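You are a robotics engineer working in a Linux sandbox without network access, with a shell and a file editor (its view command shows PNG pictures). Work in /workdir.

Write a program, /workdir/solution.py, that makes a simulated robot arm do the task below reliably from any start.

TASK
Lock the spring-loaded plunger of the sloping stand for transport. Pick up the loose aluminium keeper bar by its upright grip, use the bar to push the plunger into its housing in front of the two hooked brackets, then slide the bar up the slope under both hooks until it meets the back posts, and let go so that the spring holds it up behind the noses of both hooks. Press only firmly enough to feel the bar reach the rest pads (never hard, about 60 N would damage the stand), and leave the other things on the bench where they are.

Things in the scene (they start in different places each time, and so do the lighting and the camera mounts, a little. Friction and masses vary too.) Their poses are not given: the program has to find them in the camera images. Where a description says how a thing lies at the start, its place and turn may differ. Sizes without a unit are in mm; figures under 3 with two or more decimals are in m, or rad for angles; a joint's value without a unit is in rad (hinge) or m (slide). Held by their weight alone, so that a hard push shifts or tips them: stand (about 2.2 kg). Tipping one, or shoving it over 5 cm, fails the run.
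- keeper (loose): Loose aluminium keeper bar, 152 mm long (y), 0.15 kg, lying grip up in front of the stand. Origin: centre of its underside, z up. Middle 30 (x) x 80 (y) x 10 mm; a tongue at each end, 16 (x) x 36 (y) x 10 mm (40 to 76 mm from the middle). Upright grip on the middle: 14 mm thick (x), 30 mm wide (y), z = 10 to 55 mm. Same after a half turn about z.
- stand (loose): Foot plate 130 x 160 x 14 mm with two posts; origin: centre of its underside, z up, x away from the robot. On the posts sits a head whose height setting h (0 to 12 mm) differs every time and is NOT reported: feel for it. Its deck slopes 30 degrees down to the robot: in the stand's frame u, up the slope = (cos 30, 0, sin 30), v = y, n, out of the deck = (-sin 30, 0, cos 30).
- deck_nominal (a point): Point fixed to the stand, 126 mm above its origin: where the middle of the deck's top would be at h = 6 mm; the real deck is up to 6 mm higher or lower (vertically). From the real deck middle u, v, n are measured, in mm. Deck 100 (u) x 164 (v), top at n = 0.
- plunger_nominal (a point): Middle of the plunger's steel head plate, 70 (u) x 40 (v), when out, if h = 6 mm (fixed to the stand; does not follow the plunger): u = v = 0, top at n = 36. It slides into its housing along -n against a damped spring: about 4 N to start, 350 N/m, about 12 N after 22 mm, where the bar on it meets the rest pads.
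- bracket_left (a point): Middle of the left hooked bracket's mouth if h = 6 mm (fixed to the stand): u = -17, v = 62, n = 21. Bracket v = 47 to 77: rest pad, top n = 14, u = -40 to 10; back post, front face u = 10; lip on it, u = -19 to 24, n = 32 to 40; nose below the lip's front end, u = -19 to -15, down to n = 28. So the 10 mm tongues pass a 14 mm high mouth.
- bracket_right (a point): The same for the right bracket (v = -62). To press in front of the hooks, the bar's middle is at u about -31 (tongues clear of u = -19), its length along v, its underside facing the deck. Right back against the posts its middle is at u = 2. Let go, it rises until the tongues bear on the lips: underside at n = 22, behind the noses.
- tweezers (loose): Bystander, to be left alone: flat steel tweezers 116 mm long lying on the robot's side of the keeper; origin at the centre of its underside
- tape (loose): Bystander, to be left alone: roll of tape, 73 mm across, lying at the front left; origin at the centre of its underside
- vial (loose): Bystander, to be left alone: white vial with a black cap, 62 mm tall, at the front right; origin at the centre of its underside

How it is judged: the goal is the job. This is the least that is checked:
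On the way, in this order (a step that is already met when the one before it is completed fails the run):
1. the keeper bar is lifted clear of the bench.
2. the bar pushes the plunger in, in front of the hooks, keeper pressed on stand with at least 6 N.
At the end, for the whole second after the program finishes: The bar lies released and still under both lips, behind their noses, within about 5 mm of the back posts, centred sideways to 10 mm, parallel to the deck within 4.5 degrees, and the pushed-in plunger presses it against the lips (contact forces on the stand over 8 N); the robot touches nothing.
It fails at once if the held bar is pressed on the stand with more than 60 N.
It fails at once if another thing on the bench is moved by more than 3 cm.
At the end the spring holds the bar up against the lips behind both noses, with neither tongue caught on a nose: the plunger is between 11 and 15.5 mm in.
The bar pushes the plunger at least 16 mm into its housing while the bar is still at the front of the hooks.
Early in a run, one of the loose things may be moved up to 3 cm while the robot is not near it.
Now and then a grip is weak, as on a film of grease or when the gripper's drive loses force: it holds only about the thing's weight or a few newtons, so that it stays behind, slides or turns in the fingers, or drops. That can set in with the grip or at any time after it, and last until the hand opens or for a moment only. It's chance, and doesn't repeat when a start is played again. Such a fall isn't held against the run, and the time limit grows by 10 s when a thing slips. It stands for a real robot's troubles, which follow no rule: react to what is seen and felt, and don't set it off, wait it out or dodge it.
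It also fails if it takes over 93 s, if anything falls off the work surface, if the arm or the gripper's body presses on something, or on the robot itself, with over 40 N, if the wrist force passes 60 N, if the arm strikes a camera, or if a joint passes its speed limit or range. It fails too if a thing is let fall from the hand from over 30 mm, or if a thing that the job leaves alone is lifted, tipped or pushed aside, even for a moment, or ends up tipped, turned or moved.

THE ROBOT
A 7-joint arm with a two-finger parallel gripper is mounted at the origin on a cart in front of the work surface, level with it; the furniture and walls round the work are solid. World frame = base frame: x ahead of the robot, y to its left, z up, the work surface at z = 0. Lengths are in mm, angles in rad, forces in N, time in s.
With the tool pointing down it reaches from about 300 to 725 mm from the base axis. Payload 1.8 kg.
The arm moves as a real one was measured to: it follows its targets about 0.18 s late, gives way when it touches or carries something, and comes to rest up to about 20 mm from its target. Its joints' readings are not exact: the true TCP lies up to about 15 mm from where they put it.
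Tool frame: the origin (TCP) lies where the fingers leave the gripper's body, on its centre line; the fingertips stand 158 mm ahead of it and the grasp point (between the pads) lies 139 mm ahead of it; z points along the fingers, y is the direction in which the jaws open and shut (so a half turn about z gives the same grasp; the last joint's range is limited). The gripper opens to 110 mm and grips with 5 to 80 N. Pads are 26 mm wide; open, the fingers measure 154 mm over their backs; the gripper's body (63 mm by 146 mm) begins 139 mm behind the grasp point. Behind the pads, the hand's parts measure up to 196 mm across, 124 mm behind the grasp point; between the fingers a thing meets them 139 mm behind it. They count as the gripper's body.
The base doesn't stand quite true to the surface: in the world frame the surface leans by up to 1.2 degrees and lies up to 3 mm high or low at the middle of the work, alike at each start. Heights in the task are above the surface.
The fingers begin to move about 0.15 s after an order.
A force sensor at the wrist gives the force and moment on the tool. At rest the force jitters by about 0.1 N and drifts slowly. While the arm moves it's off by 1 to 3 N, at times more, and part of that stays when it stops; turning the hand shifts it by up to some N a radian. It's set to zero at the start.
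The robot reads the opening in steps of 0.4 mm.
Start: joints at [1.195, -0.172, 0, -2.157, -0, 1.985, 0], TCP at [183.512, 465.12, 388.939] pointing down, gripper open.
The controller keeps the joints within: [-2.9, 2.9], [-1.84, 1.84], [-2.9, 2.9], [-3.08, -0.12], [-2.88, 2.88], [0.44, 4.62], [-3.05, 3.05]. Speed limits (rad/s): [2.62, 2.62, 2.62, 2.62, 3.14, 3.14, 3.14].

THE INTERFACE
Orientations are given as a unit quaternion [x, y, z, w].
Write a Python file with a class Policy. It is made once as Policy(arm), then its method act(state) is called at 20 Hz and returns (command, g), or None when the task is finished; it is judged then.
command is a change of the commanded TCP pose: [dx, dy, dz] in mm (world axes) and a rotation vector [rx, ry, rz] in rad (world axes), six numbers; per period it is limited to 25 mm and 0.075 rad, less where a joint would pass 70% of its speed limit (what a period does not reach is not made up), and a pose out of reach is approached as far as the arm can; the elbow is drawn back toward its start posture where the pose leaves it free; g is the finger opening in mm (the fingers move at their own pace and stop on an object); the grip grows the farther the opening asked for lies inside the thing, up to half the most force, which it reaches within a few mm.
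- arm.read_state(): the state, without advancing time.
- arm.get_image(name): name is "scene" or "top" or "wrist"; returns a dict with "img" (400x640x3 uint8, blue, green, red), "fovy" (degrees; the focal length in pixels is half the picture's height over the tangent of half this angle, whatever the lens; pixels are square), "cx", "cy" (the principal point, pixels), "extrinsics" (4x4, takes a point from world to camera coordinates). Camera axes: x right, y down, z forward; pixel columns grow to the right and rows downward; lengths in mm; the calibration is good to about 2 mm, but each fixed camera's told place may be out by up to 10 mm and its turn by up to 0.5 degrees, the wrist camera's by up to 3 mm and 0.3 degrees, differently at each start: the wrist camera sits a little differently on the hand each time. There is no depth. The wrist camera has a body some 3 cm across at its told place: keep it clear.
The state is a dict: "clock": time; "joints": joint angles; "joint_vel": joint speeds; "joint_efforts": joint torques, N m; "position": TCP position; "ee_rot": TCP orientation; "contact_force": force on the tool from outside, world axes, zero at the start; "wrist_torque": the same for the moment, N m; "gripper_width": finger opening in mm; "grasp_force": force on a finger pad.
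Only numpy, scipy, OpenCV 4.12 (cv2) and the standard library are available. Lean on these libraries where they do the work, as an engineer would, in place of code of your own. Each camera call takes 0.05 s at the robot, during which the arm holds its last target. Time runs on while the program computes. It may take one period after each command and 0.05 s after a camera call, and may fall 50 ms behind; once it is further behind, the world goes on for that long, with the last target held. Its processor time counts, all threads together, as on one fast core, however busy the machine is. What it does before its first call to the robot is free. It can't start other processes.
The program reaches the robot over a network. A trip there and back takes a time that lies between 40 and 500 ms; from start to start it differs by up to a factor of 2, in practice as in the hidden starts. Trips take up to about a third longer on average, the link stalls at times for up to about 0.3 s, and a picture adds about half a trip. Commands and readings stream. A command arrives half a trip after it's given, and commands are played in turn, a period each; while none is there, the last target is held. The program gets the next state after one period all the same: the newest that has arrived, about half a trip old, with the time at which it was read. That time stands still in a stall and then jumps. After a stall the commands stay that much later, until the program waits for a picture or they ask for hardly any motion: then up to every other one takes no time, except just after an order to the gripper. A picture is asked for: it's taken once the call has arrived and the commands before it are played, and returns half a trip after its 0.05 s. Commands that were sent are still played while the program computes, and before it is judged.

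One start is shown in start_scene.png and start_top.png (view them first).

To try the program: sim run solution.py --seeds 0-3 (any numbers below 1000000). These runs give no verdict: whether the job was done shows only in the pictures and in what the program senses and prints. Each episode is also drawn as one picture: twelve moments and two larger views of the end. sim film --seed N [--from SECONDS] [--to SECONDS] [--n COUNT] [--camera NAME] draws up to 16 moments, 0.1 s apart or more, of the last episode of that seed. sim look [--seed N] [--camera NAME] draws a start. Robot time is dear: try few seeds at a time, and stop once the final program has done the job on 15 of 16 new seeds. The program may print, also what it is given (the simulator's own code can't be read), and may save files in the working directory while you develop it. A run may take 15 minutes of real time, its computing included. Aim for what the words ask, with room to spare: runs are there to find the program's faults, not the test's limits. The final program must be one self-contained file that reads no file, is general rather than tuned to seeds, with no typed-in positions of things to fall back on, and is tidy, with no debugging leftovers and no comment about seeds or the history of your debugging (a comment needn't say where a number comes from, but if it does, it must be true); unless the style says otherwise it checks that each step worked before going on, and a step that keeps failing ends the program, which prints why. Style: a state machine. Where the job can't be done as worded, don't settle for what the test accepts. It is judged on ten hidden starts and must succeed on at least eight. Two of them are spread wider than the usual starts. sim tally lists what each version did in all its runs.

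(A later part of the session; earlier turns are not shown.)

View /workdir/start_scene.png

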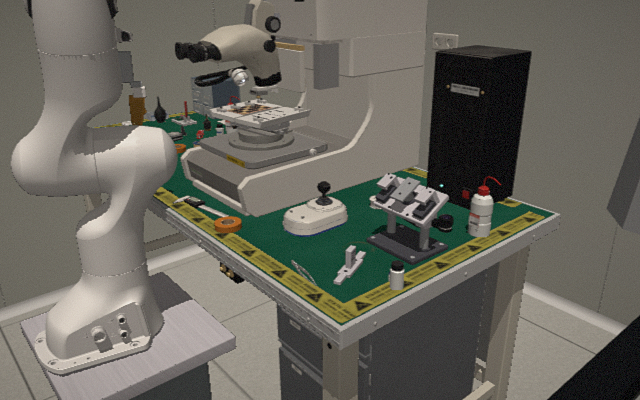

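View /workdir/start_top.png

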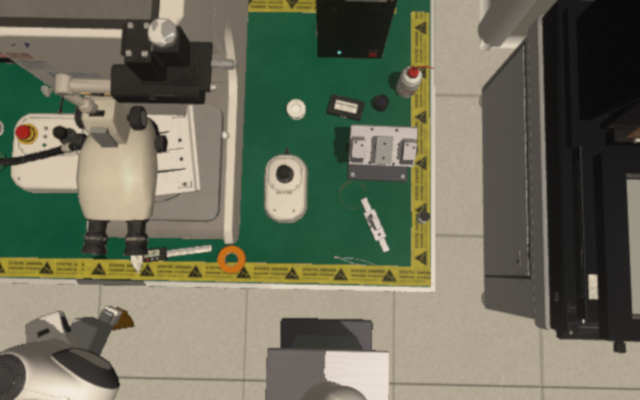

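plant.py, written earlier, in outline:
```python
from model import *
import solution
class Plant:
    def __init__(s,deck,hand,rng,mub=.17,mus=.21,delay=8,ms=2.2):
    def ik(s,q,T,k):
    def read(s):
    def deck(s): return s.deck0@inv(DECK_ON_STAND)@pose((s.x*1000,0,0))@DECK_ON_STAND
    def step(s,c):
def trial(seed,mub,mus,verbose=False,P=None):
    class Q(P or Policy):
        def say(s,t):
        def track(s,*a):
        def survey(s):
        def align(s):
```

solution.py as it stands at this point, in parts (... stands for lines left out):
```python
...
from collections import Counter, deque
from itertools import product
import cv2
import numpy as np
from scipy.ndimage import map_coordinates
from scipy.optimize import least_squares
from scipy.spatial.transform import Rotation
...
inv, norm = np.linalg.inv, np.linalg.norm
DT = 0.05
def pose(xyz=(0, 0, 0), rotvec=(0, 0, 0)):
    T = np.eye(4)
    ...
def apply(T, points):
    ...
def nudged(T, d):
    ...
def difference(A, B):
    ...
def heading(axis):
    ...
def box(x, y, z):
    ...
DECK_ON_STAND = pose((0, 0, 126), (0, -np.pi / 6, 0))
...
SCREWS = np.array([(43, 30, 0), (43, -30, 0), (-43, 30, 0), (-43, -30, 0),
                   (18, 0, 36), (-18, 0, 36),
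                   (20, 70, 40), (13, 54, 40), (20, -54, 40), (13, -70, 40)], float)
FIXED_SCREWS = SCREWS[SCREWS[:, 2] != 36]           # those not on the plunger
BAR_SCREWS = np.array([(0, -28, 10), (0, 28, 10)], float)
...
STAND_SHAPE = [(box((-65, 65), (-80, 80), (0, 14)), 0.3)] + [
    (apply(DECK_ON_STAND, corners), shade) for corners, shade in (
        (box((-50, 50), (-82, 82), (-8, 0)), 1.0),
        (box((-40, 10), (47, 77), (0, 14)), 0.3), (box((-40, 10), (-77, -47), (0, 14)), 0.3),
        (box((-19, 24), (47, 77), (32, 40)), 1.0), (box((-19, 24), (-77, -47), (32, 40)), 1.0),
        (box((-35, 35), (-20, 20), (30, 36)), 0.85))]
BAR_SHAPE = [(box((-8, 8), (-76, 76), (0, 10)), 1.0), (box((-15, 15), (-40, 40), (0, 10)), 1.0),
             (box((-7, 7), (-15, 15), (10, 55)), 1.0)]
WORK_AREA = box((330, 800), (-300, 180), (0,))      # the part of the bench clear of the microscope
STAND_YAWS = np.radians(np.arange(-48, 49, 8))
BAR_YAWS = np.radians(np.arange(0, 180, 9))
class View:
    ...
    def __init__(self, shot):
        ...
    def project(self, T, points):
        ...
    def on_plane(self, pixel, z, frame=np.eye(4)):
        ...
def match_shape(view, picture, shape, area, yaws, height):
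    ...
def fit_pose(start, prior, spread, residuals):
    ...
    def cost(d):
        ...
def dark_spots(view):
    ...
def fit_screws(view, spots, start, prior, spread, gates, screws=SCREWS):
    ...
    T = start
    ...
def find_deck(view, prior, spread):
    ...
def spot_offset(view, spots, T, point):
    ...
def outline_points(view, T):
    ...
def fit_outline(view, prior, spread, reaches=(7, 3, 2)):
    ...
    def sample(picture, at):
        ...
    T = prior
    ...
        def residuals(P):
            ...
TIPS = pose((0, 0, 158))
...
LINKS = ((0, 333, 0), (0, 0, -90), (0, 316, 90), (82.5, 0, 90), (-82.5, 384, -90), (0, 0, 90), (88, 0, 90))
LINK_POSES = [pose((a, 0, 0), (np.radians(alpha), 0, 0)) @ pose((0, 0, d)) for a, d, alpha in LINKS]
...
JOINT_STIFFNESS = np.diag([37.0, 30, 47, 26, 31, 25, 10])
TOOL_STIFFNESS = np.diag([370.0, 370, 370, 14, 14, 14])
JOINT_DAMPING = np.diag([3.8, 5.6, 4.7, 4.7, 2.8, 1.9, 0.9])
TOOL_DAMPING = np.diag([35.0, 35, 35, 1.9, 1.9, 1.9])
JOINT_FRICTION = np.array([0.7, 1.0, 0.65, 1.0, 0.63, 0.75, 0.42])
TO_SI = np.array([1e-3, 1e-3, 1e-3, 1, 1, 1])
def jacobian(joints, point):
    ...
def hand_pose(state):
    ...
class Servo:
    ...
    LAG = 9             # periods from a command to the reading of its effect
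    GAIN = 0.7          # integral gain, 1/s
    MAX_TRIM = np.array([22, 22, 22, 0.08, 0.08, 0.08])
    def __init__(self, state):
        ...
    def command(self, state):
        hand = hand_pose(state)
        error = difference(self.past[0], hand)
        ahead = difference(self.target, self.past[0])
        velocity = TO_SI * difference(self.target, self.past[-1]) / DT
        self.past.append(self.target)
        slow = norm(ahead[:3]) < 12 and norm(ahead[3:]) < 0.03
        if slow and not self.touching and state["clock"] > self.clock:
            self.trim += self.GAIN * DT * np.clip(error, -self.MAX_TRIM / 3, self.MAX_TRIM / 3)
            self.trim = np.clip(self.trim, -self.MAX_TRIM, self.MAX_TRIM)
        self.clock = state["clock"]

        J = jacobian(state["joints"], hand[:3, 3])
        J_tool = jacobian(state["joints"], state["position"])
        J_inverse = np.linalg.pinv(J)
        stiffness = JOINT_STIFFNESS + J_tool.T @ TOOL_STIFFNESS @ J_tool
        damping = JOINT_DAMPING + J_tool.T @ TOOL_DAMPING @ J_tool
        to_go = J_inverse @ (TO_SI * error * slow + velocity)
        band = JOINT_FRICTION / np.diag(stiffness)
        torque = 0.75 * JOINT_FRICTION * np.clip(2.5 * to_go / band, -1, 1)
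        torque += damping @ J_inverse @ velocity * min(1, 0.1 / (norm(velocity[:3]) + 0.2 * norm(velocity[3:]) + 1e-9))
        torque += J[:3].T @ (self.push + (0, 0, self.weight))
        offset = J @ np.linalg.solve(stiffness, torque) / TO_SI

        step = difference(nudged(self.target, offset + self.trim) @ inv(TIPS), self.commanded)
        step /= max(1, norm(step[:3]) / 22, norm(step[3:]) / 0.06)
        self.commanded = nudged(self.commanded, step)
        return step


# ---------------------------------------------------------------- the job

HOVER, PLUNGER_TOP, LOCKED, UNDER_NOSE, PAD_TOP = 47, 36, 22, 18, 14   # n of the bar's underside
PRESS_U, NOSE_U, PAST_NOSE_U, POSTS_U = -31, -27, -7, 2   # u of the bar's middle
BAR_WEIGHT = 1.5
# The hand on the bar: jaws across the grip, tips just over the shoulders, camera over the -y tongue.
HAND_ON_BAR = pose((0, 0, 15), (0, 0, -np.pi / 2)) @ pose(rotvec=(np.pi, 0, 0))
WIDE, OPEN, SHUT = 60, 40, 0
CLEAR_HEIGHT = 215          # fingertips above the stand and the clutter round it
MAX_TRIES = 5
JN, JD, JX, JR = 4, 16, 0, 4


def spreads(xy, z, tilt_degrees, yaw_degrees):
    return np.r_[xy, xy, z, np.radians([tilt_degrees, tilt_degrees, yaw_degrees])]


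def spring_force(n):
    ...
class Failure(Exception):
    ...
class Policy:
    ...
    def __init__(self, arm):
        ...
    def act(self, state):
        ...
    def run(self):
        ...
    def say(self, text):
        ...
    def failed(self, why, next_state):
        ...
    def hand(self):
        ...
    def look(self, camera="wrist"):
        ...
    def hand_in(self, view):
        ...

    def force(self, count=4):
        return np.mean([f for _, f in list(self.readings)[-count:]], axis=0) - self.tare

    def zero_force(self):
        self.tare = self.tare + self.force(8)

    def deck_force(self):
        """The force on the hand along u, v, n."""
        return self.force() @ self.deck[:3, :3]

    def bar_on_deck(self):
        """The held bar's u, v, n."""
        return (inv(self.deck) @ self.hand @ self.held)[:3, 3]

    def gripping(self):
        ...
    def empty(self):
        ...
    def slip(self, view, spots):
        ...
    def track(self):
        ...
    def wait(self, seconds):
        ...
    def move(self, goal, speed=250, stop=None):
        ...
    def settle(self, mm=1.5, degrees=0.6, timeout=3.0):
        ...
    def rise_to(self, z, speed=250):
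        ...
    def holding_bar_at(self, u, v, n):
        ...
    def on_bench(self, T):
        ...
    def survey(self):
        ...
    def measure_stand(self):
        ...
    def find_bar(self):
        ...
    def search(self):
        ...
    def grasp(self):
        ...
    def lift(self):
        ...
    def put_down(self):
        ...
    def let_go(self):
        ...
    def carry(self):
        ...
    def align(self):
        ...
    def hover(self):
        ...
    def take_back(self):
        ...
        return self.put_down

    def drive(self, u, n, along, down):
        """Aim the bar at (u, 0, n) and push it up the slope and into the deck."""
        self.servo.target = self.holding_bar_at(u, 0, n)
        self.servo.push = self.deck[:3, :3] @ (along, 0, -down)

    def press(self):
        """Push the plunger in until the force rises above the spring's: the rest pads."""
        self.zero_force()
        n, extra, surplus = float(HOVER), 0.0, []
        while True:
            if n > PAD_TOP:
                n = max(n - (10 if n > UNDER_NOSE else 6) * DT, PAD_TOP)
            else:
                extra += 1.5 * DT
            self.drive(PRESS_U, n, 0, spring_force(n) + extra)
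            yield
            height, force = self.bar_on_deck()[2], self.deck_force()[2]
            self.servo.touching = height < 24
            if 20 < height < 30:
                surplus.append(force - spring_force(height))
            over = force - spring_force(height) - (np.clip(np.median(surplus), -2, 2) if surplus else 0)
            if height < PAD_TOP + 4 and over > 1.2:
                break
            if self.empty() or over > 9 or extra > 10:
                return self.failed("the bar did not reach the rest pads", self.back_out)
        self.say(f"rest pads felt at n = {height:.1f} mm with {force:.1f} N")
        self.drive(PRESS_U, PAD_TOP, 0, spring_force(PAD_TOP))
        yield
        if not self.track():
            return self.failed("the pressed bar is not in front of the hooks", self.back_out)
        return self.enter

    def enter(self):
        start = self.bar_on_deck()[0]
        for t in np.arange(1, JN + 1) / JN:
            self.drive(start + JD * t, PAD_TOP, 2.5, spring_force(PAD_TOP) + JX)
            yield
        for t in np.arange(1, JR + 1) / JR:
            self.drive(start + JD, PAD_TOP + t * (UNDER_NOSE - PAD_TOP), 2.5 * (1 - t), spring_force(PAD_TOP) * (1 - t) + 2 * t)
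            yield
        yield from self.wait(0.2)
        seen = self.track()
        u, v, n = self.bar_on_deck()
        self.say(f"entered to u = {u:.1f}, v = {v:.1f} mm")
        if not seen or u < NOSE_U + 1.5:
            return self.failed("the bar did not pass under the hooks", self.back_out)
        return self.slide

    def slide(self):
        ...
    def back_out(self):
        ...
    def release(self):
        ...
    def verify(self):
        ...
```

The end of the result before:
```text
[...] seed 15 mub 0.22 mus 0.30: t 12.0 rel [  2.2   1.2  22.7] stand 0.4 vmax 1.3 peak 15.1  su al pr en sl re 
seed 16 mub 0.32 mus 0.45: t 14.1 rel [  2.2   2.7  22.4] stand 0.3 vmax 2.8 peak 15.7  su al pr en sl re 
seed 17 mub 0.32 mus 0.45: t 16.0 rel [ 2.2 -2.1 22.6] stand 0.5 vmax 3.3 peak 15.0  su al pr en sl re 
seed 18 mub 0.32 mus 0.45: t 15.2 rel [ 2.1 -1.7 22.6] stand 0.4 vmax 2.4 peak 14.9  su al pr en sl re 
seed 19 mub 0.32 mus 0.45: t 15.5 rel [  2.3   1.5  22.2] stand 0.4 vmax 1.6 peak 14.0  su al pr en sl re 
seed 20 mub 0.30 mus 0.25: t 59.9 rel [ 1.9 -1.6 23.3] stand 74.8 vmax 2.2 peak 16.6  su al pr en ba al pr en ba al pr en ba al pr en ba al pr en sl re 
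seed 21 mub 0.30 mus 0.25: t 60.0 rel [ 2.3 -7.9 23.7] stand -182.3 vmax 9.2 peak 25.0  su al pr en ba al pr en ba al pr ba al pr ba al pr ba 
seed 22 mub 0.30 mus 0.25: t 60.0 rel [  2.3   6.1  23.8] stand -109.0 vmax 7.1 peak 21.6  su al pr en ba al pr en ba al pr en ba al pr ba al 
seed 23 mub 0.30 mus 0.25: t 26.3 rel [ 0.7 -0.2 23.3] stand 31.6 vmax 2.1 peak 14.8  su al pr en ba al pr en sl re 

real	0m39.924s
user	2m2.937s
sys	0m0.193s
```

```bash
cd /workdir; export OMP_NUM_THREADS=1 OPENBLAS_NUM_THREADS=1; python3 - <<'E'
s=open('solution.py').read()
s=s.replace("step /= max(1, norm(step[:3]) / 22, norm(step[3:]) / 0.06)","step /= max(1, norm(step[:3]) / 24, norm(step[3:]) / 0.07, abs(np.linalg.pinv(J_tool) @ (TO_SI * step)).max() / 0.08)")
s=s.replace('''            if n > PAD_TOP:
                n = max(n - (10 if n > UNDER_NOSE else 6) * DT, PAD_TOP)
            else:
                extra += 1.5 * DT
''','''            n -= (10 if n > UNDER_NOSE else 6 if n > PAD_TOP else 2) * DT
''').replace("n, extra, surplus = float(HOVER), 0.0, []","n, surplus = float(HOVER), []").replace("spring_force(n) + extra)","spring_force(n))").replace("extra > 10","n < 0")
s=s.replace("2.5 * to_go","RG * to_go").replace("JN, JD, JX, JR = 4, 16, 0, 4","JN, JD, JX, JR, JF, JH, RG = 4, 16, 0, 4, 2.5, 0, 1.5")
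s=s.replace('''PAD_TOP, 2.5, spring_force(PAD_TOP) + JX)
            yield
''','''PAD_TOP, JF, spring_force(PAD_TOP) + JX)
            yield
        for _ in range(JH):
            self.drive(start + JD, PAD_TOP, 2.5, spring_force(PAD_TOP) + JX)
            yield
''')
open('solution.py','w').write(s)
E
cat > opt.py <<'E'
from plant import *
import plant,copy,itertools
from multiprocessing import Pool
FR=[(.17,.21),(.14,.18),(.24,.2),(.3,.25),(.22,.3),(.15,.4),(.32,.45)]
def prep(seed):
    mub,mus=FR[seed%7];rng=np.random.default_rng(seed)
    deck=pose((rng.uniform(580,700),rng.uniform(-170,-20),0),(0,0,rng.uniform(-.3,.3)))@DECK_ON_STAND
    pl=Plant(deck,deck@pose((-37,12,64))@HAND_ON_BAR,rng,mub,mus,int(rng.integers(6,12)))
    p=Policy(None);p.say=lambda t:0;p.track=lambda:False;p.deck=deck
    def g():
        p.servo.weight=1.5;yield from p.settle(4,1.5);yield from p.hover();yield from p.press()
    p.machine=g();st=pl.read()
    while (r:=p.act(st)) is not None: st=pl.step(r[0])
    for _ in range(12): st=pl.step(np.zeros(6))
    return pl,p.servo,st
S=Pool(4).map(prep,range(14))
for s in S: print(s[0].rel,s[0].Fd,'%.1f t %.1f'%(s[0].x*1000,s[0].t))
def ev(par):
    solution.JN,solution.JD,solution.JX,solution.JR,solution.JF,solution.JH=par;o=[]
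    for s in S:
        pl,sv,st=copy.deepcopy(s);p=Policy(None);p.say=lambda t:0;p.track=lambda:False;p.deck=pl.deck;p.servo=sv;p.machine=p.enter();pl.peak=0
        while (r:=p.act(st)) is not None: st=pl.step(r[0])
        for _ in range(10): st=pl.step(np.zeros(6))
        o.append((pl.rel[0],pl.x*1000,pl.peak,abs(pl.rel[1])))
    o=np.array(o);return '%s ok %d u %s x %s peak %.0f v %.1f'%(par,(o[:,0]>-25).sum(),o[:,0].round().astype(int),o[:,1].round().astype(int),o[:,2].max(),o[:,3].max())
import sys
print('\n'.join(Pool(4).map(ev,eval(sys.argv[1]))))
E
time python3 opt.py "[(n,d,x,r,f,h) for n,d in((2,14),(2,20),(3,20),(4,24)) for x in (0,3) for r in (2,) for f in (2.5,10) for h in (0,2)]"
```

```text
[-30.2   0.1  14.1] [-0.3  0.6 11.7] 0.1 t 9.7
[-31.3  -0.2  16.1] [ 0.5 -1.5 10.9] 1.7 t 9.0
[-32.1   1.2  14.9] [-0.1  0.2 11.4] 2.1 t 8.8
[-31.5   1.0  14.0] [ 0.3 -0.1 11.9] 0.1 t 9.8
[-33.3   0.9  13.9] [-1.6  0.3 13.0] 0.0 t 10.5
[-32.0   1.1  14.1] [-0.5  1.0 11.7] 0.0 t 8.6
[-32.0   0.3  14.2] [-0.2  0.5 11.6] 0.0 t 8.3
[-31.7   1.2  13.9] [-0.2  1.0 12.8] 0.5 t 9.9
[-31.6  -0.5  19.5] [ 0.8 -0.4  9.7] 5.0 t 10.3
[-34.7   2.9  14.8] [-0.4  2.2 11.4] 6.9 t 11.8
[-32.5  -0.5  14.1] [-1.4 -0.8 11.7] 0.3 t 8.8
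[-32.4   0.7  14.0] [-0.6  0.3 12.2] 0.0 t 10.6
[-31.5  -0.7  17.4] [-0.5 -0.6 10.5] 0.0 t 8.5
[-32.4   1.9  13.9] [-1.0  0.8 12.7] 0.0 t 9.2
(2, 14, 0, 2, 2.5, 0) ok 8 u [-24 -26 -28 -27 -19 -16 -21 -25 -27 -30 -27 -18 -20 -20] x [  4   6  15  10   0   0   0   6  19  21  11   0   0   0] peak 13 v 2.0
(2, 14, 0, 2, 2.5, 2) ok 9 u [-23 -24 -27 -27 -16 -13 -20 -24 -27 -28 -27 -17 -15 -18] x [  6   9  16  10   0   0   0   7  20  21   7   0   0   0] peak 13 v 2.2
(2, 14, 0, 2, 10, 0) ok 9 u [-19 -27 -27 -23 -15 -14 -17 -21 -27 -27 -23 -15 -27 -16] x [  3  17  17   4   0   0   0   4  19  20   5   0   5   0] peak 13 v 2.0
(2, 14, 0, 2, 10, 2) ok 9 u [-18 -27 -27 -23 -12 -11 -17 -20 -27 -27 -23 -14 -27 -15] x [  4  17  17   5   0   0   0   5  20  19   6   0   5   0] peak 13 v 2.4
(2, 14, 3, 2, 2.5, 0) ok 6 u [-25 -26 -29 -29 -19 -15 -21 -26 -27 -31 -27 -17 -19 -20] x [  5   8  17  11   0   0   0   7  19  22  11   0   0   0] peak 13 v 1.6
(2, 14, 3, 2, 2.5, 2) ok 7 u [-25 -26 -28 -27 -16 -14 -21 -26 -27 -30 -27 -17 -15 -19] x [  8  11  18  11   1   0   0   9  21  22  12   0   0   0] peak 17 v 2.3
(2, 14, 3, 2, 10, 0) ok 9 u [-19 -27 -27 -23 -15 -13 -17 -21 -27 -27 -23 -15 -27 -16] x [  3  18  17   5   0   0   0   4  19  20   5   0   5   0] peak 13 v 2.0
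(2, 14, 3, 2, 10, 2) ok 10 u [-19 -22 -27 -23 -12 -11 -18 -21 -27 -27 -23 -14 -27 -16] x [  5   9  17   6   0   0   0   6  20  19   7   0   5   0] peak 13 v 1.6
(2, 20, 0, 2, 2.5, 0) ok 10 u [-23 -23 -27   2 -16 -13 -18 -22 -27 -27   2 -15 -26 -16] x [ 4  6 20 -3  0  0  0  5 24 23 -3  0  4  0] peak 24 v 2.0
(2, 20, 0, 2, 2.5, 2) ok 10 u [-21 -21 -27 -25 -12  -9 -16 -21 -27 -27 -24 -12 -26 -13] x [  6  10  21   8   0   0   0   7  25  24   8   0   6   0] peak 13 v 1.7
(2, 20, 0, 2, 10, 0) ok 9 u [-19 -27 -27 -23 -15 -14 -17 -20 -27 -27   2 -15 -26 -16] x [ 3 21 20  4  0  0  0  4 23 23 -3  0  5  0] peak 20 v 2.0
(2, 20, 0, 2, 10, 2) ok 9 u [-15 -27 -27 -22 -11 -10 -14 -18 -27 -27 -22 -12 -26 -13] x [  4  21  21   6   0   0   0   5  25  24   7   0   7   0] peak 13 v 2.3
(2, 20, 3, 2, 2.5, 0) ok 11 u [-24 -24 -27   2 -15 -12 -17 -23 -27 -27   2 -14 -16 -15] x [ 5  7 20 -3  0  0  0  7 24 24 -3  0  0  0] peak 24 v 1.9
(2, 20, 3, 2, 2.5, 2) ok 10 u [-22 -23 -27 -27 -12  -9 -16 -22 -27 -28 -25 -12 -10 -14] x [  8  12  21  14   0   0   0   9  26  26  10   0   0   0] peak 15 v 1.6
(2, 20, 3, 2, 10, 0) ok 9 u [-19 -27 -27 -23 -14 -13 -17 -20 -27 -27   2 -14 -26 -15] x [ 3 21 20  5  0  0  0  4 23 23 -3  0  5  0] peak 13 v 1.9
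(2, 20, 3, 2, 10, 2) ok 9 u [-17 -27 -27 -23 -11  -9 -16 -19 -27 -27 -22 -12 -26 -13] x [  6  22  20   7   0   0   0   7  25  23   8   0   6   0] peak 13 v 2.4
(3, 20, 0, 2, 2.5, 0) ok 11 u [-18 -21 -27 -25 -12  -8 -14 -20 -27 -27 -24 -10 -11 -12] x [  6   9  22   8   0   0   0   7  27  26   8   0   0   0] peak 13 v 2.5
(3, 20, 0, 2, 2.5, 2) ok 11 u [-16 -19 -27 -24  -9  -3 -13 -19 -27 -27 -23  -9  -4 -11] x [  7  13  23  10   0   0   0   9  28  27  10   0   0   0] peak 13 v 2.4
(3, 20, 0, 2, 10, 0) ok 9 u [ -3 -33 -28 -17  -2   1  -6  -9 -32 -28 -17  -3 -27  -3] x [  3  35  30   6   0   0   0   4  35  34   7   0  17   0] peak 15 v 2.8
(3, 20, 0, 2, 10, 2) ok 9 u [ -3 -35 -29 -17  -1   1  -5  -8 -33 -31 -16  -3 -27  -3] x [  4  36  30   8   0   0   0   4  37  34   9   0  18   0] peak 15 v 3.6
(3, 20, 3, 2, 2.5, 0) ok 10 u [-19 -22 -27 -26 -11  -3 -14 -22 -27 -29 -25 -10 -10 -12] x [  7  11  22  10   0   0   0   9  28  27  10   0   0   0] peak 15 v 2.1
(3, 20, 3, 2, 2.5, 2) ok 10 u [-18 -22 -27 -26 -10  -3 -13 -22 -27 -27 -24  -9  -4 -12] x [ 10  15  23  13   0   0   0  12  29  27  12   0   0   0] peak 17 v 2.6
(3, 20, 3, 2, 10, 0) ok 10 u [ -2  -9 -28 -17   0   2  -4  -9 -29 -28 -16  -2 -27  -2] x [  4   7  30   7   0   0   0   4  35  33   8   0  16   0] peak 15 v 2.3
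(3, 20, 3, 2, 10, 2) ok 10 u [ -3 -11 -28 -17  -1   1  -5  -9 -31 -29 -16  -3 -27  -3] x [  5  10  29   8   0   0   0   6  36  32   9   0  16   0] peak 15 v 3.9
(4, 24, 0, 2, 2.5, 0) ok 11 u [-12 -17 -27 -23  -3   2  -8 -17 -27 -27 -22  -2   1  -4] x [  7  12  28  11   0   0   0   9  34  32  11   0   0   0] peak 13 v 3.6
(4, 24, 0, 2, 2.5, 2) ok 11 u [-11 -16 -27 -23  -2   2  -5 -16 -27 -27 -22  -2   2  -4] x [  9  15  28  14   0   0   0  11  35  32  14   0   0   0] peak 13 v 3.7
(4, 24, 0, 2, 10, 0) ok 9 u [  1 -44 -40 -14   2   2   2   2 -41 -37 -12   2 -27   2] x [  8  47  41  10   4   3   1   4  48  45  11   3  26   2] peak 15 v 2.9
(4, 24, 0, 2, 10, 2) ok 9 u [ -1 -44 -35 -13   1   1   2   0 -39 -36  -7   2 -27   2] x [  9  49  41  12   4   3   1   5  49  45  12   3  27   2] peak 15 v 4.5
(4, 24, 3, 2, 2.5, 0) ok 10 u [-15 -20 -27 -25  -2   2  -8 -19 -27 -27 -23  -2   2  -5] x [ 10  16  28  14   0   0   0  12  35  32  13   0   0   0] peak 16 v 4.0
(4, 24, 3, 2, 2.5, 2) ok 11 u [-14 -20 -27 -25  -3   2  -8 -19 -27 -27 -22  -3   1  -7] x [ 12  19  28  16   1   0   0  14  35  32  15   0   0   0] peak 17 v 4.1
(4, 24, 3, 2, 10, 0) ok 10 u [  2  -2 -37 -13   2   2   2   1 -41 -34 -12   2 -27   2] x [  8  11  40  11   5   3   1   5  48  43  11   3  25   2] peak 15 v 3.4
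(4, 24, 3, 2, 10, 2) ok 10 u [  0  -5 -33 -13   1   1   2  -1 -40 -34  -7   2 -27   2] x [  8  12  40  12   4   3   1   6  50  43  12   3  25   2] peak 15 v 4.8

real	0m22.817s
user	1m23.678s
sys	0m0.212s
```

```bash
cd /workdir; export OMP_NUM_THREADS=1 OPENBLAS_NUM_THREADS=1; python3 - <<'E'
s=open('solution.py').read()
a=s.index('    def press(self):');b=s.index('    def enter(self):')
s=s[:a]+'''    def place_bar_at(self, n):
        """Correct the bar's depth in the hand, on feeling that its underside is at n."""
        self.held = self.held @ pose((0, 0, n - self.bar_on_deck()[2]))

    def press(self):
        """Push the plunger in until the force rises while the bar stands still: the rest pads."""
        self.zero_force()
        n, floor, rest = float(HOVER), PAD_TOP - 2, None
        while True:
            n -= (10 if n > UNDER_NOSE + 2 else 6 if n > floor + 2 else 2.5) * DT
            # Close up to the noses while the load is light; under full load, lean down the slope
            # so that the bar's friction helps to hold the stand.
            u = np.interp(n, (27, 35), (NOSE_U - GAP, PRESS_U))
            self.drive(u, n, np.interp(n, (18, 24), (-LEAN, 0)), spring_force(max(n, PAD_TOP)))
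            yield
            height, force = self.bar_on_deck()[2], self.deck_force(3)[2]
            if self.empty() or n < floor - 14 or force > spring_force(min(height, PLUNGER_TOP - 2)) + 7:
                return self.failed("the bar did not reach the rest pads", self.back_out)
            if rest is None:
                if self.deck_force(2)[2] > 2:
                    self.say(f"plunger felt at n = {height:.1f} mm")
                    self.place_bar_at(PLUNGER_TOP)
                    n, rest = n + PLUNGER_TOP - height, (PLUNGER_TOP, force)
                continue
            self.servo.touching = height < 24
            if height < rest[0] - 0.4:
                rest = (height, force)
            elif height < PAD_TOP + 2.5 and force > rest[1] + 1.2:
                self.say(f"rest pads felt at n = {height:.1f} mm with {force:.1f} N")
                self.drive(u, height, -LEAN, spring_force(PAD_TOP))
                yield
                break
            if height < floor:
                # Too deep: either the stand gives way or the bar slides up between the fingers.
                if self.track() and self.bar_on_deck()[2] > floor + 1:
                    break
                floor -= 4
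        if not self.track():
            return self.failed("the pressed bar is not seen in front of the hooks", self.back_out)
        self.place_bar_at(PAD_TOP)
        return self.enter

'''+s[b:]
s=s.replace('''    def deck_force(self):
        """The force on the hand along u, v, n."""
        return self.force() @''','''    def deck_force(self, count=4):
        """The force on the hand along u, v, n."""
        return self.force(count) @''')
s=s.replace("JN, JD,","GAP, LEAN = 2, 0.7\nJN, JD,",1)
open('solution.py','w').write(s)
s=open('opt.py').read()
s=s.replace("FR=[(.17,.21),(.14,.18),(.24,.2),(.3,.25),(.22,.3),(.15,.4),(.32,.45)]","FR=[(.17,.21),(.14,.18),(.125,.16),(.24,.21),(.22,.3),(.15,.4),(.32,.45)]")
s=s.replace("p.say=lambda t:0;p.track=lambda:False;p.deck=deck\n","""p.say=lambda t:0;p.deck=deck
    def tr():
        for _ in range(12): p.state=pl.step(np.zeros(6))
        p.deck=pl.deck;return True
    p.track=tr
""").replace("range(14)","range(21)").replace("print(s[0].rel,","print(s[0].mus,s[0].rel,")
open('opt.py','w').write(s)
E
time python3 opt.py "[(n,d,x,r,f,h) for n,d in((2,14),(3,15),(3,20)) for x,f in ((0,2.5),(2,2.5),(2,6),(5,6),(5,10),(8,10)) for r in (2,) for h in (0,2)]"
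```

```text
0.21 [-30.2   0.0  14.5] [-0.4  0.6 11.5] 0.8 t 10.4
0.18 [-31.6  -0.6  13.7] [ 1.4 -1.6 15.2] 8.2 t 11.7
0.16 [-32.1   1.2  13.9] [  1.3   0.2  13.0] 7.7 t 10.8
0.21 [-31.5   1.0  13.6] [  0.6   0.6  16.0] 7.0 t 12.7
0.3 [-33.2   0.9  13.9] [-1.7  0.4 12.7] 0.2 t 11.1
0.4 [-31.9   1.0  14.1] [-0.6  0.8 11.7] 0.0 t 9.2
0.45 [-32.0   0.3  13.9] [-0.9  0.5 12.7] 0.0 t 8.9
0.21 [-31.7   1.1  14.0] [  0.4   0.9  11.9] 2.8 t 10.5
0.18 [-31.4  -0.2  13.8] [ 1.0 -0.0 14.2] 6.9 t 11.3
0.16 [-32.0  -0.2  13.8] [  1.5   0.6  13.5] 8.6 t 12.8
0.21 [-32.6  -0.5  13.7] [ 0.1 -0.6 14.4] 7.4 t 12.1
0.3 [-32.4   0.7  14.1] [-0.1  0.1 11.7] 0.0 t 11.2
0.4 [-31.2  -0.4  16.2] [-0.7 -0.6 10.9] 0.0 t 8.6
0.45 [-32.4   1.9  14.2] [-0.9  0.6 11.6] 0.0 t 9.8
0.21 [-32.0   2.3  13.7] [  0.3   1.3  15.2] 7.6 t 13.6
0.18 [-32.7   0.5  13.8] [ 0.9 -0.6 13.8] 7.8 t 10.4
0.16 [-34.7   1.3  13.8] [ 1.5 -0.7 13.6] 10.6 t 11.4
0.21 [-33.4   2.6  13.7] [  0.0   1.7  14.4] 7.7 t 13.0
0.3 [-32.5  -0.6  15.1] [-1.0 -0.2 11.3] 0.0 t 10.0
0.4 [-32.6  -0.8  13.9] [-1.1 -0.7 12.6] 0.0 t 10.5
0.45 [-31.2  -1.5  16.3] [-0.8 -1.4 10.9] 0.0 t 9.9
(2, 14, 0, 2, 2.5, 0) ok 12 u [-24 -27 -27 -28 -18 -15 -20 -24 -26 -28 -29 -17 -18 -19 -25 -26 -30 -28 -20 -16 -21] x [  5  24  25  22   0   0   0   8  14  27  23   0   0   0  12  16  32  22   0   0   0] peak 16 v 3.0
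(2, 14, 0, 2, 2.5, 2) ok 12 u [-23 -27 -27 -27 -14 -11 -17 -23 -26 -28 -27 -15 -11 -16 -23 -25 -31 -27 -15 -12 -17] x [  6  25  26  22   0   0   0  10  17  29  23   0   0   0  13  18  32  23   0   0   0] peak 16 v 3.3
(2, 14, 2, 2, 2.5, 0) ok 11 u [-24 -28 -28 -29 -18 -14 -20 -25 -27 -29 -29 -17 -17 -18 -25 -26 -31 -29 -19 -15 -21] x [  5  25  25  23   0   0   0   9  15  28  24   0   0   0  13  17  33  24   0   0   0] peak 16 v 3.1
(2, 14, 2, 2, 2.5, 2) ok 13 u [-24 -27 -28 -28 -14 -11 -17 -25 -26 -29 -27 -14 -12 -16 -24  -3 -31 -27 -16 -11 -17] x [  8  26  27  23   0   0   0  11  19  30  24   0   0   0  15   8  33  24   0   0   0] peak 21 v 3.4
(2, 14, 2, 2, 6, 0) ok 16 u [-21   0 -28   2 -16 -13 -17 -21 -23 -26 -27 -15 -15 -16 -21 -22 -29 -27 -17 -13 -19] x [  4   5  27   3   0   0   0   7  14  17  24   0   0   0  12  16  33  24   0   0   0] peak 22 v 4.8
(2, 14, 2, 2, 6, 2) ok 14 u [-21 -25 -28 -27 -13 -10 -15 -21 -23 -26 -27 -13 -10 -14 -21 -23 -30 -27 -14 -10 -15] x [  6  19  28  17   0   0   0   9  17  20  24   0   0   0  14  17  32  18   0   0   0] peak 16 v 2.4
(2, 14, 5, 2, 6, 0) ok 15 u [-22  -1 -28 -27 -15 -12 -17 -21 -24 -26 -27 -14 -14 -16 -22 -23 -29 -27 -16 -13 -18] x [  5   7  28  23   0   0   0   8  16  18  24   0   0   0  13  17  33  24   0   0   0] peak 23 v 4.4
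(2, 14, 5, 2, 6, 2) ok 14 u [-23 -26 -28 -27 -14 -10 -17 -23 -24 -27 -27 -13 -10 -16 -23 -24 -31 -27 -14 -10 -16] x [  8  22  28  23   1   0   0  11  19  22  24   0   0   0  15  19  33  24   0   0   0] peak 24 v 2.7
(2, 14, 5, 2, 10, 0) ok 17 u [-19 -23 -29 -26 -13 -12 -16 -20 -22 -25 -10 -14 -15 -15 -20 -20 -30 -25 -16 -12 -19] x [  4  17  29  15   0   0   0   7  14  17  10   0   0   0  12  15  34  16   0   0   0] peak 16 v 2.9
(2, 14, 5, 2, 10, 2) ok 15 u [-19 -24 -25 -26 -11  -9 -15 -21 -22 -25 -26 -12 -10 -14 -21 -21 -32 -25 -13  -9 -15] x [  7  20  18  17   0   0   0  10  18  21  19   0   0   0  14  18  35  19   0   0   0] peak 16 v 2.4
(2, 14, 8, 2, 10, 0) ok 18 u [-19  -1 -25 -26 -13 -10 -15 -21 -22 -25 -10 -13 -14 -14 -20 -20 -26 -25 -15 -12 -18] x [  5   8  16  16   0   0   0   8  16  18  11   0   0   0  13  16  22  17   0   0   0] peak 20 v 4.8
(2, 14, 8, 2, 10, 2) ok 14 u [-20 -25 -26 -26 -13  -9 -16 -22 -22 -26 -26 -13 -10 -15 -21 -21 -27 -25 -14  -9 -16] x [  8  22  19  19   2   0   0  10  20  22  21   1   0   0  16  19  30  20   1   0   0] peak 26 v 2.6
(3, 15, 0, 2, 2.5, 0) ok 13 u [-18 -26 -28 -27 -15 -10 -16 -22 -25 -28 -27 -14 -12 -15 -22 -24 -29 -27 -15 -12 -17] x [  6  19  28  25   0   0   0  10  17  31  25   0   0   0  13  18  35  25   0   0   0] peak 16 v 2.7
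(3, 15, 0, 2, 2.5, 2) ok 14 u [-18 -26 -29 -27 -12  -9 -16 -21 -25 -30 -27 -12  -8 -13 -21  -3 -32 -27 -11  -9 -15] x [  8  22  30  24   0   0   0  11  20  33  25   0   0   0  15  10  36  25   0   0   0] peak 19 v 4.1
(3, 15, 2, 2, 2.5, 0) ok 12 u [-19 -27 -28 -28 -14 -10 -16 -23 -26 -29 -27 -13 -11 -15 -23 -25 -30 -28 -15 -11 -17] x [  7  29  28  26   0   0   0  11  18  32  25   0   0   0  14  19  37  27   0   0   0] peak 16 v 3.0
(3, 15, 2, 2, 2.5, 2) ok 13 u [-19 -27 -29 -27 -13  -9 -16 -23 -26 -30 -27 -12 -10 -14 -22  -4 -32 -27 -12  -9 -16] x [  9  29  30  24   1   0   0  13  22  34  25   0   0   0  16  10  37  26   0   0   0] peak 20 v 4.3
(3, 15, 2, 2, 6, 0) ok 17 u [-13 -21 -32 -25  -9  -4 -12 -17 -20 -22 -27  -9  -8 -10 -16 -19 -33 -25 -10  -5 -12] x [  5  19  34  17   0   0   0   8  17  19  29   0   0   0  12  17  41  19   0   0   0] peak 16 v 3.7
(3, 15, 2, 2, 6, 2) ok 18 u [-14 -22 -34 -25  -8  -5 -13 -17 -20 -23 -27  -9  -6 -11 -16  -7 -36  -1  -8  -5 -11] x [  7  22  36  19   0   0   0  10  19  22  28   0   0   0  14  13  42   8   0   0   0] peak 16 v 3.1
(3, 15, 5, 2, 6, 0) ok 16 u [-14 -23 -31 -26  -9  -4 -12 -18 -21 -24 -27  -9  -5 -11 -18 -20 -32 -26 -10  -6 -12] x [  7  22  34  19   0   0   0  10  19  22  29   0   0   0  14  19  41  20   0   0   0] peak 16 v 4.3
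(3, 15, 5, 2, 6, 2) ok 16 u [-15 -23 -33 -26 -11  -6 -15 -19 -21 -26 -27 -10  -6 -13 -18  -6 -36  -1 -10  -6 -13] x [  9  24  35  20   2   0   0  12  21  25  27   0   0   1  16  14  42   9   1   0   0] peak 26 v 3.7
(3, 15, 5, 2, 10, 0) ok 21 u [ -7 -17 -16 -22  -2  -1  -6 -12 -14 -17 -21  -4  -2  -5 -11 -13 -18 -21  -4   0  -7] x [  4  20  15  18   0   0   0   8  17  19  19   0   0   0  12  17  23  19   0   0   0] peak 16 v 3.5
(3, 15, 5, 2, 10, 2) ok 21 u [ -8 -19 -19 -22  -3  -1  -7 -13 -16 -21  -3  -4  -3  -6 -12 -14 -22  -3  -3  -2  -7] x [  6  23  19  19   0   0   0   9  19  23  11   0   0   0  13  17  26  12   0   0   0] peak 19 v 3.3
(3, 15, 8, 2, 10, 0) ok 21 u [ -9 -18 -18 -22  -4   0  -7 -13 -15 -19 -22  -4  -1  -6 -12 -14 -20 -22  -4  -1  -6] x [  6  22  18  19   0   0   0   9  19  21  20   0   0   0  14  19  25  21   0   0   0] peak 16 v 3.8
(3, 15, 8, 2, 10, 2) ok 21 u [-10 -21 -22 -22  -5  -3  -9 -14 -17 -24  -1  -6  -3  -8 -13  -7 -25  -3  -5  -3  -8] x [  8  25  21  20   2   0   0  11  21  26  11   0   0   0  15  16  29  12   0   0   0] peak 30 v 3.3
(3, 20, 0, 2, 2.5, 0) ok 15 u [-17 -24 -28 -27 -11  -3 -13 -19 -23 -28 -27 -10  -9 -11 -19 -22 -29 -27 -12  -8 -14] x [  6  20  33  29   0   0   0   9  17  35  29   0   0   0  13  18  38  29   0   0   0] peak 16 v 2.5
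(3, 20, 0, 2, 2.5, 2) ok 15 u [-15 -23 -29 -27  -8  -2 -11 -18 -22 -30 -27  -9  -3 -10 -17  -4 -31 -27  -8  -3 -10] x [  8  23  35  29   0   0   0  11  21  38  30   0   0   0  15  14  40  30   0   0   0] peak 16 v 3.6
(3, 20, 2, 2, 2.5, 0) ok 14 u [-17 -25 -28 -27 -10  -2 -12 -20 -24 -28 -27  -9  -8 -11 -20 -23 -28 -27 -11  -8 -13] x [  7  21  33  29   0   0   0  11  19  35  30   0   0   0  14  20  39  29   0   0   0] peak 16 v 2.4
(3, 20, 2, 2, 2.5, 2) ok 14 u [-16 -25 -29 -27  -8  -2 -11 -19 -24 -30 -27  -8  -3 -10 -19  -3 -31 -27 -10  -3 -12] x [  9  25  34  29   0   0   0  13  23  37  30   0   0   0  17  14  40  30   0   0   0] peak 17 v 4.0
(3, 20, 2, 2, 6, 0) ok 18 u [-11 -19 -31 -23  -4   0  -8 -14 -17 -19 -27  -4  -1  -5 -13 -16 -33 -24  -7  -1  -9] x [  5  19  38  18   0   0   0   8  17  19  33   0   0   0  12  17  45  19   0   0   0] peak 16 v 3.1
(3, 20, 2, 2, 6, 2) ok 18 u [-11 -19 -33 -23  -3  -1  -9 -14 -17 -20 -27  -5  -1  -7 -13  -7 -36  -1  -4  -1  -8] x [  7  23  39  21   0   0   0  10  20  23  32   0   0   0  14  16  46  12   0   0   0] peak 16 v 3.0
(3, 20, 5, 2, 6, 0) ok 20 u [-12 -20 -20 -24  -3   0  -8 -15 -19 -22 -27  -4   0  -6 -15 -18 -22 -24  -4  -1  -9] x [  7  22  18  19   0   0   0  10  19  22  33   0   0   0  14  19  25  21   0   0   0] peak 16 v 3.2
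(3, 20, 5, 2, 6, 2) ok 20 u [-13 -21 -22 -25  -4  -1 -11 -16 -19 -23 -27  -5  -1  -9 -15  -6 -24   0  -5  -2  -9] x [ 10  25  22  22   0   0   0  13  23  26  31   0   0   0  17  17  28  12   0   0   0] peak 23 v 3.4
(3, 20, 5, 2, 10, 0) ok 21 u [ -1 -14  -7 -21   1   2  -3  -9 -12 -15 -20  -1   2  -1  -8 -10 -16 -20  -2   2  -4] x [  4  20  15  18   0   0   0   7  17  19  20   0   0   0  12  17  23  20   0   0   0] peak 17 v 4.1
(3, 20, 5, 2, 10, 2) ok 21 u [ -3 -16 -15 -21   0   2  -4  -9 -13 -18  -2  -2   0  -3  -8 -11 -18  -3  -2   1  -4] x [  6  23  19  21   0   0   0   9  20  24  14   0   0   0  14  19  27  15   0   0   0] peak 16 v 4.0
(3, 20, 8, 2, 10, 0) ok 21 u [ -3 -16 -15 -21   0   2  -4 -10 -13 -17 -20   0   2  -2  -9 -12 -17 -20  -1   2  -3] x [  6  22  17  20   0   0   0   9  19  22  22   0   0   0  14  19  25  21   0   0   0] peak 16 v 4.6
(3, 20, 8, 2, 10, 2) ok 21 u [ -5 -18 -18 -21  -1   1  -7 -11 -15 -21  -1  -3   0  -5 -10  -7 -21  -4  -3   0  -4] x [  8  26  22  22   0   0   0  11  23  27  15   0   0   0  16  19  29  16   0   0   0] peak 24 v 3.4

real	0m37.418s
user	2m17.678s
sys	0m0.322s
```

```bash
cd /workdir; export OMP_NUM_THREADS=1 OPENBLAS_NUM_THREADS=1; python3 - <<'E'
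s=open('solution.py').read()
a=s.index('    def press(self):');b=s.index('    def enter(self):')
s=s[:a]+'''    def press(self):
        """Push the plunger in until the force rises while the bar stands still: the rest pads."""
        self.zero_force()
        n, floor, rest = float(HOVER), PAD_TOP - 1.5, None
        while True:
            n -= (10 if n > UNDER_NOSE + 2 else 6 if n > floor + 1.5 else 2.5) * DT
            self.drive(PRESS_U, n, 0, spring_force(max(n, PAD_TOP)))
            yield
            height, force = self.bar_on_deck()[2], self.deck_force(3)[2]
            if self.empty() or n < floor - 14 or force > spring_force(min(height, PLUNGER_TOP - 2)) + 7:
                return self.failed("the bar did not reach the rest pads", self.back_out)
            if rest is None:
                if self.deck_force(2)[2] > 2:
                    self.say(f"plunger felt at n = {height:.1f} mm")
                    self.place_bar_at(PLUNGER_TOP)
                    n, rest = n + PLUNGER_TOP - height, (PLUNGER_TOP, force)
                continue
            self.servo.touching = height < 20
            if height < rest[0] - 0.4:
                rest = (height, force)
            felt = height < PAD_TOP + 2.5 and force > rest[1] + 1.2
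            if felt:
                self.say(f"rest pads felt at n = {height:.1f} mm with {force:.1f} N")
                self.place_bar_at(PAD_TOP)
            if felt or height < floor:
                n = self.bar_on_deck()[2]
                self.drive(PRESS_U, n, 0, spring_force(PAD_TOP) + 0.5)
                yield
                if not self.track():
                    return self.failed("the pressed bar is not seen in front of the hooks", self.back_out)
                # Going too deep means that the stand gives way, or else that the bar slides in the fingers.
                if felt or self.bar_on_deck()[2] > n + 0.7:
                    return self.enter
                floor -= 4

'''+s[b:]
s=s.replace("GAP, LEAN = 2, 0.7\n","").replace("= -31, -27","= -30, -27")
open('solution.py','w').write(s)
E
time python3 opt.py "[(n,d,x,r,f,h) for n,d in((2,12),(2,16),(3,10),(3,13)) for x,f in ((4,7),(5,10),(8,10),(8,14)) for r in (2,4) for h in (0,)]"
```

```text
0.21 [-29.2   0.1  14.2] [-0.0  0.7 11.6] 0.2 t 10.3
0.18 [-31.0   0.6  14.7] [ 1.0 -1.3 11.5] 2.9 t 9.9
0.16 [-31.4   1.0  14.9] [  1.2   0.7  11.4] 6.7 t 10.1
0.21 [-30.5   0.9  14.4] [  0.8   0.2  11.6] 2.1 t 10.4
0.3 [-32.3   0.8  13.9] [-1.7  0.2 13.1] 0.1 t 11.1
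0.4 [-31.0   1.1  14.3] [-0.4  0.9 11.6] 0.0 t 9.3
0.45 [-31.0   0.3  13.9] [-0.9  0.7 13.1] 0.0 t 8.9
0.21 [-30.8   1.3  13.9] [  0.0   1.3  13.1] 2.5 t 10.6
0.18 [-31.2  -0.7  18.3] [ 1.4 -0.2 10.2] 5.9 t 11.5
0.16 [-33.5  -0.9  15.9] [  0.6   0.7  11.0] 8.8 t 11.7
0.21 [-31.8  -0.4  17.9] [ 0.6 -1.2 10.3] 6.0 t 11.3
0.3 [-31.4   0.7  14.1] [  0.3   0.1  11.7] 0.0 t 11.1
0.4 [-30.6  -0.7  16.3] [-0.5 -0.8 10.9] 0.0 t 8.5
0.45 [-31.6   2.2  14.1] [-0.7  1.0 11.7] 0.0 t 9.9
0.21 [-32.7   1.9  15.2] [-0.3  1.3 11.3] 6.0 t 12.2
0.18 [-31.8   0.3  16.2] [  0.3   1.5  10.9] 6.6 t 9.9
0.16 [-30.7  -0.1  14.2] [ 1.4 -0.3 11.6] 3.9 t 9.5
0.21 [-33.2   3.2  15.4] [  0.1   1.8  11.2] 7.0 t 12.4
0.3 [-32.5  -0.1  14.7] [-1.3  0.0 11.5] 0.0 t 9.9
0.4 [-31.9  -0.7  13.9] [-1.0 -0.7 12.8] 0.0 t 10.3
0.45 [-30.2  -1.7  16.1] [-0.4 -1.8 11.0] 0.0 t 10.1
(2, 12, 4, 2, 7, 0) ok 14 u [-20 -24 -29 -25 -15 -12 -18 -21 -27 -28 -27 -15 -15 -16 -21 -27 -25 -27 -16 -13 -18] x [  4   9  24   9   0   0   0   8  20  24  18   0   0   0   9  22  12  20   0   0   0] peak 13 v 3.3
(2, 12, 4, 4, 7, 0) ok 14 u [-21 -24 -28 -26 -16 -12 -19 -21 -27 -27 -27 -15 -15 -17 -21 -27 -25 -27 -16 -13 -18] x [  5  10  24   9   0   0   0   8  19  23  18   0   0   0   9  21  12  19   0   0   0] peak 13 v 3.2
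(2, 12, 5, 2, 10, 0) ok 15 u [-18 -23 -29 -25 -13 -12 -16 -20 -27 -28 -27 -14 -15 -15 -20 -27 -24 -27 -15 -12 -18] x [  4   9  24   8   0   0   0   7  20  24  18   0   0   0   8  24  11  20   0   0   0] peak 13 v 3.1
(2, 12, 5, 4, 10, 0) ok 15 u [-19 -23 -29 -25 -13 -12 -16 -21 -27 -27 -27 -14 -15 -15 -20 -27 -24 -27 -15 -12 -18] x [  4   9  24   9   0   0   0   7  18  23  18   0   0   0   8  22  12  19   0   0   0] peak 13 v 3.1
(2, 12, 8, 2, 10, 0) ok 15 u [-18 -24 -29 -25 -13 -10 -16 -21 -27 -28 -27 -13 -14 -14 -20 -22 -24 -27 -15 -12 -17] x [  5  10  25   9   0   0   0   8  20  24  19   0   0   0   9  11  13  20   0   0   0] peak 13 v 3.5
(2, 12, 8, 4, 10, 0) ok 15 u [-19 -24 -28 -25 -14 -11 -17 -21 -27 -27 -27 -14 -14 -16 -21 -22 -24 -27 -15 -13 -18] x [  5  10  24   9   0   0   0   8  19  23  18   0   0   0   9  11  13  19   0   0   0] peak 13 v 3.3
(2, 12, 8, 2, 14, 0) ok 15 u [-17 -23 -29 -25 -13 -12 -15 -20 -27 -28 -27 -14 -15 -15 -21 -27 -24 -27 -15 -12 -18] x [  4   8  25   8   0   0   0   7  20  24  19   0   0   0   8  24  11  20   0   0   0] peak 13 v 3.1
(2, 12, 8, 4, 14, 0) ok 15 u [-17 -23 -29 -25 -13 -12 -16 -20 -27 -28 -27 -14 -15 -15 -20 -27 -24 -27 -15 -12 -18] x [  4   9  24   8   0   0   0   7  18  24  18   0   0   0   8  22  12  19   0   0   0] peak 13 v 2.9
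(2, 16, 4, 2, 7, 0) ok 14 u [-20 -23 -28 -25 -13 -11 -15 -20 -27 -27 -27 -13 -15 -14 -20 -27 -25 -27 -15 -12 -18] x [  4   9  26   9   0   0   0   7  23  27  21   0   0   0   8  25  12  22   0   0   0] peak 13 v 2.7
(2, 16, 4, 4, 7, 0) ok 13 u [-21 -23 -27 -25 -13 -11 -16 -21 -27 -27 -27 -13 -14 -14 -20 -27 -25 -27 -15 -11 -17] x [  4   9  25   9   0   0   0   8  21  25  20   0   0   0   9  23  12  21   0   0   0] peak 13 v 2.3
(2, 16, 5, 2, 10, 0) ok 15 u [-18 -23 -28 -25 -13 -11 -15 -20 -27 -27 -27 -13 -15 -15 -20 -27 -24 -27 -15 -12 -18] x [  4   8  26   8   0   0   0   7  22  26  21   0   0   0   8  26  11  22   0   0   0] peak 13 v 2.5
(2, 16, 5, 4, 10, 0) ok 15 u [-19 -23 -27 -25 -12 -11 -16 -20 -27 -27 -27 -13 -15 -14 -20 -27 -24 -27 -15 -12 -18] x [  4   9  25   9   0   0   0   7  20  25  20   0   0   0   8  24  12  21   0   0   0] peak 13 v 2.1
(2, 16, 8, 2, 10, 0) ok 16 u [-18 -23 -28 -25 -12 -10 -15 -20 -27 -27 -27 -13 -14 -14 -20 -22 -24 -27 -15 -11 -17] x [  4   9  26   9   0   0   0   8  23  27  21   0   0   0   9  11  12  22   0   0   0] peak 13 v 2.7
(2, 16, 8, 4, 10, 0) ok 15 u [-19 -23 -27 -25 -12 -10 -16 -21 -27 -27 -27 -13 -14 -14 -20 -22 -24 -27 -14 -11 -17] x [  5  10  25   9   0   0   0   8  21  25  20   0   0   0   9  11  13  21   0   0   0] peak 13 v 2.3
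(2, 16, 8, 2, 14, 0) ok 15 u [-17 -23 -28 -24 -13 -12 -15 -20 -27 -27 -27 -14 -15 -15 -20 -27 -23 -27 -15 -12 -18] x [  4   8  26   8   0   0   0   7  22  26  21   0   0   0   8  26  11  22   0   0   0] peak 13 v 2.3
(2, 16, 8, 4, 14, 0) ok 15 u [-18 -23 -27 -24 -12 -12 -15 -20 -27 -27 -27 -13 -15 -14 -20 -27 -24 -27 -15 -12 -18] x [  4   9  25   9   0   0   0   7  20  25  20   0   0   0   8  24  12  20   0   0   0] peak 13 v 1.9
(3, 10, 4, 2, 7, 0) ok 14 u [-16 -23 -31 -26 -13  -9 -15 -20 -27 -30 -27 -13 -11 -14 -19 -28 -24 -27 -14 -11 -16] x [  6  12  28  11   0   0   0   9  24  28  21   0   0   0  10  27  15  22   0   0   0] peak 13 v 4.8
(3, 10, 4, 4, 7, 0) ok 14 u [-17 -23 -32 -26 -14 -11 -17 -21 -27 -31 -27 -14 -11 -16 -20 -28 -24 -27 -14 -12 -16] x [  6  12  28  11   0   0   0   9  23  28  20   0   0   0  10  26  15  20   0   0   0] peak 13 v 4.5
(3, 10, 5, 2, 10, 0) ok 15 u [-12 -19 -36 -23  -9  -5 -11 -16 -30 -33 -27  -9  -8 -10 -14 -31 -19 -27  -9  -6 -11] x [  5  11  34  10   0   0   0   8  29  34  25   0   0   0   9  33  14  25   0   0   0] peak 13 v 5.3
(3, 10, 5, 4, 10, 0) ok 15 u [-13 -20 -37 -23  -9  -6 -12 -16 -32 -36 -27  -9  -9 -11 -15 -34 -20 -28  -9  -7 -11] x [  5  12  34  11   0   0   0   8  29  35  24   0   0   0   9  33  15  24   0   0   0] peak 13 v 4.7
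(3, 10, 8, 2, 10, 0) ok 17 u [-13 -20 -35 -24  -9  -6 -12 -17 -29 -33 -27 -10  -6 -11 -16 -16 -21 -24 -10  -7 -12] x [  6  13  33  12   0   0   0  10  28  33  24   0   0   0  10  13  16  16   0   0   0] peak 13 v 5.8
(3, 10, 8, 4, 10, 0) ok 17 u [-13 -22 -36 -24 -10  -7 -14 -18 -31 -35 -27 -11  -7 -13 -16 -17 -22 -24 -11  -9 -12] x [  6  13  33  12   0   0   0  10  28  34  24   0   0   0  11  13  16  16   0   0   0] peak 13 v 5.0
(3, 10, 8, 2, 14, 0) ok 15 u [ -7 -15 -42 -20  -4  -1  -5 -15 -35 -39 -28  -4  -3  -5 -10 -37 -15 -29  -3  -1  -6] x [  4  11  40  11   0   0   0   8  36  40  29   0   0   0   8  39  14  29   0   0   0] peak 13 v 5.9
(3, 10, 8, 4, 14, 0) ok 15 u [-10 -18 -43 -20  -5  -4  -6 -14 -38 -42 -29  -5  -5  -5 -11 -40 -18 -31  -4  -4  -7] x [  4  12  40  11   0   0   0   8  35  41  29   0   0   0   8  39  15  29   0   0   0] peak 13 v 4.8
(3, 13, 4, 2, 7, 0) ok 17 u [-13 -20 -32 -24 -10  -5 -13 -18 -27 -31 -27 -10  -8 -11 -16 -17 -21 -24 -10  -8 -12] x [  6  12  32  11   0   0   0   9  27  32  24   0   0   0  10  13  15  15   0   0   0] peak 13 v 4.6
(3, 13, 4, 4, 7, 0) ok 17 u [-14 -21 -32 -24 -10  -7 -14 -18 -28 -33 -27 -11  -8 -12 -16 -17 -22 -24 -11  -9 -13] x [  6  12  31  11   0   0   0   9  27  33  23   0   0   0  10  13  16  16   0   0   0] peak 13 v 4.3
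(3, 13, 5, 2, 10, 0) ok 17 u [ -9 -16 -17 -21  -5  -2  -8 -13 -30 -34 -27  -5  -4  -7 -11 -11 -17 -27  -5  -3  -8] x [  5  11  13  11   0   0   0   8  32  37  28   0   0   0   8  11  14  28   0   0   0] peak 13 v 4.9
(3, 13, 5, 4, 10, 0) ok 17 u [-10 -17 -17 -21  -5  -3  -9 -13 -32 -37 -27  -5  -5  -7 -11 -12 -18 -29  -6  -4  -8] x [  5  12  14  11   0   0   0   8  32  38  27   0   0   0   9  12  15  28   0   0   0] peak 13 v 4.5
(3, 13, 8, 2, 10, 0) ok 18 u [-10 -18 -19 -21  -6  -2  -9 -14 -29 -33 -27  -6  -3  -8 -13 -13 -18 -22  -6  -4  -9] x [  6  13  15  12   0   0   0  10  31  37  27   0   0   0  10  13  16  16   0   0   0] peak 13 v 5.4
(3, 13, 8, 4, 10, 0) ok 18 u [-11 -19 -19 -22  -6  -4 -10 -14 -31 -36 -27  -7  -5  -9 -13 -14 -19 -22  -7  -4  -9] x [  6  14  16  12   0   0   0  10  31  37  27   0   0   0  10  13  17  17   0   0   0] peak 13 v 4.9
(3, 13, 8, 2, 14, 0) ok 15 u [ -4 -12 -43 -19  -1  -2  -2  -9 -35 -40 -28  -1  -2  -2  -7 -40 -12 -30  -1   0  -4] x [  4  11  42  11   0   0   0   7  39  43  32   0   0   0   8  43  14  33   0   0   0] peak 13 v 5.3
(3, 13, 8, 4, 14, 0) ok 15 u [ -7 -15 -43 -19  -2  -2  -3 -11 -38 -43 -29  -2  -3  -2  -8 -42 -15 -32  -2  -2  -5] x [  4  12  43  12   0   0   0   8  39  44  32   0   0   0   9  44  15  32   0   0   0] peak 13 v 4.6

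real	0m33.912s
user	2m4.123s
sys	0m0.274s
```

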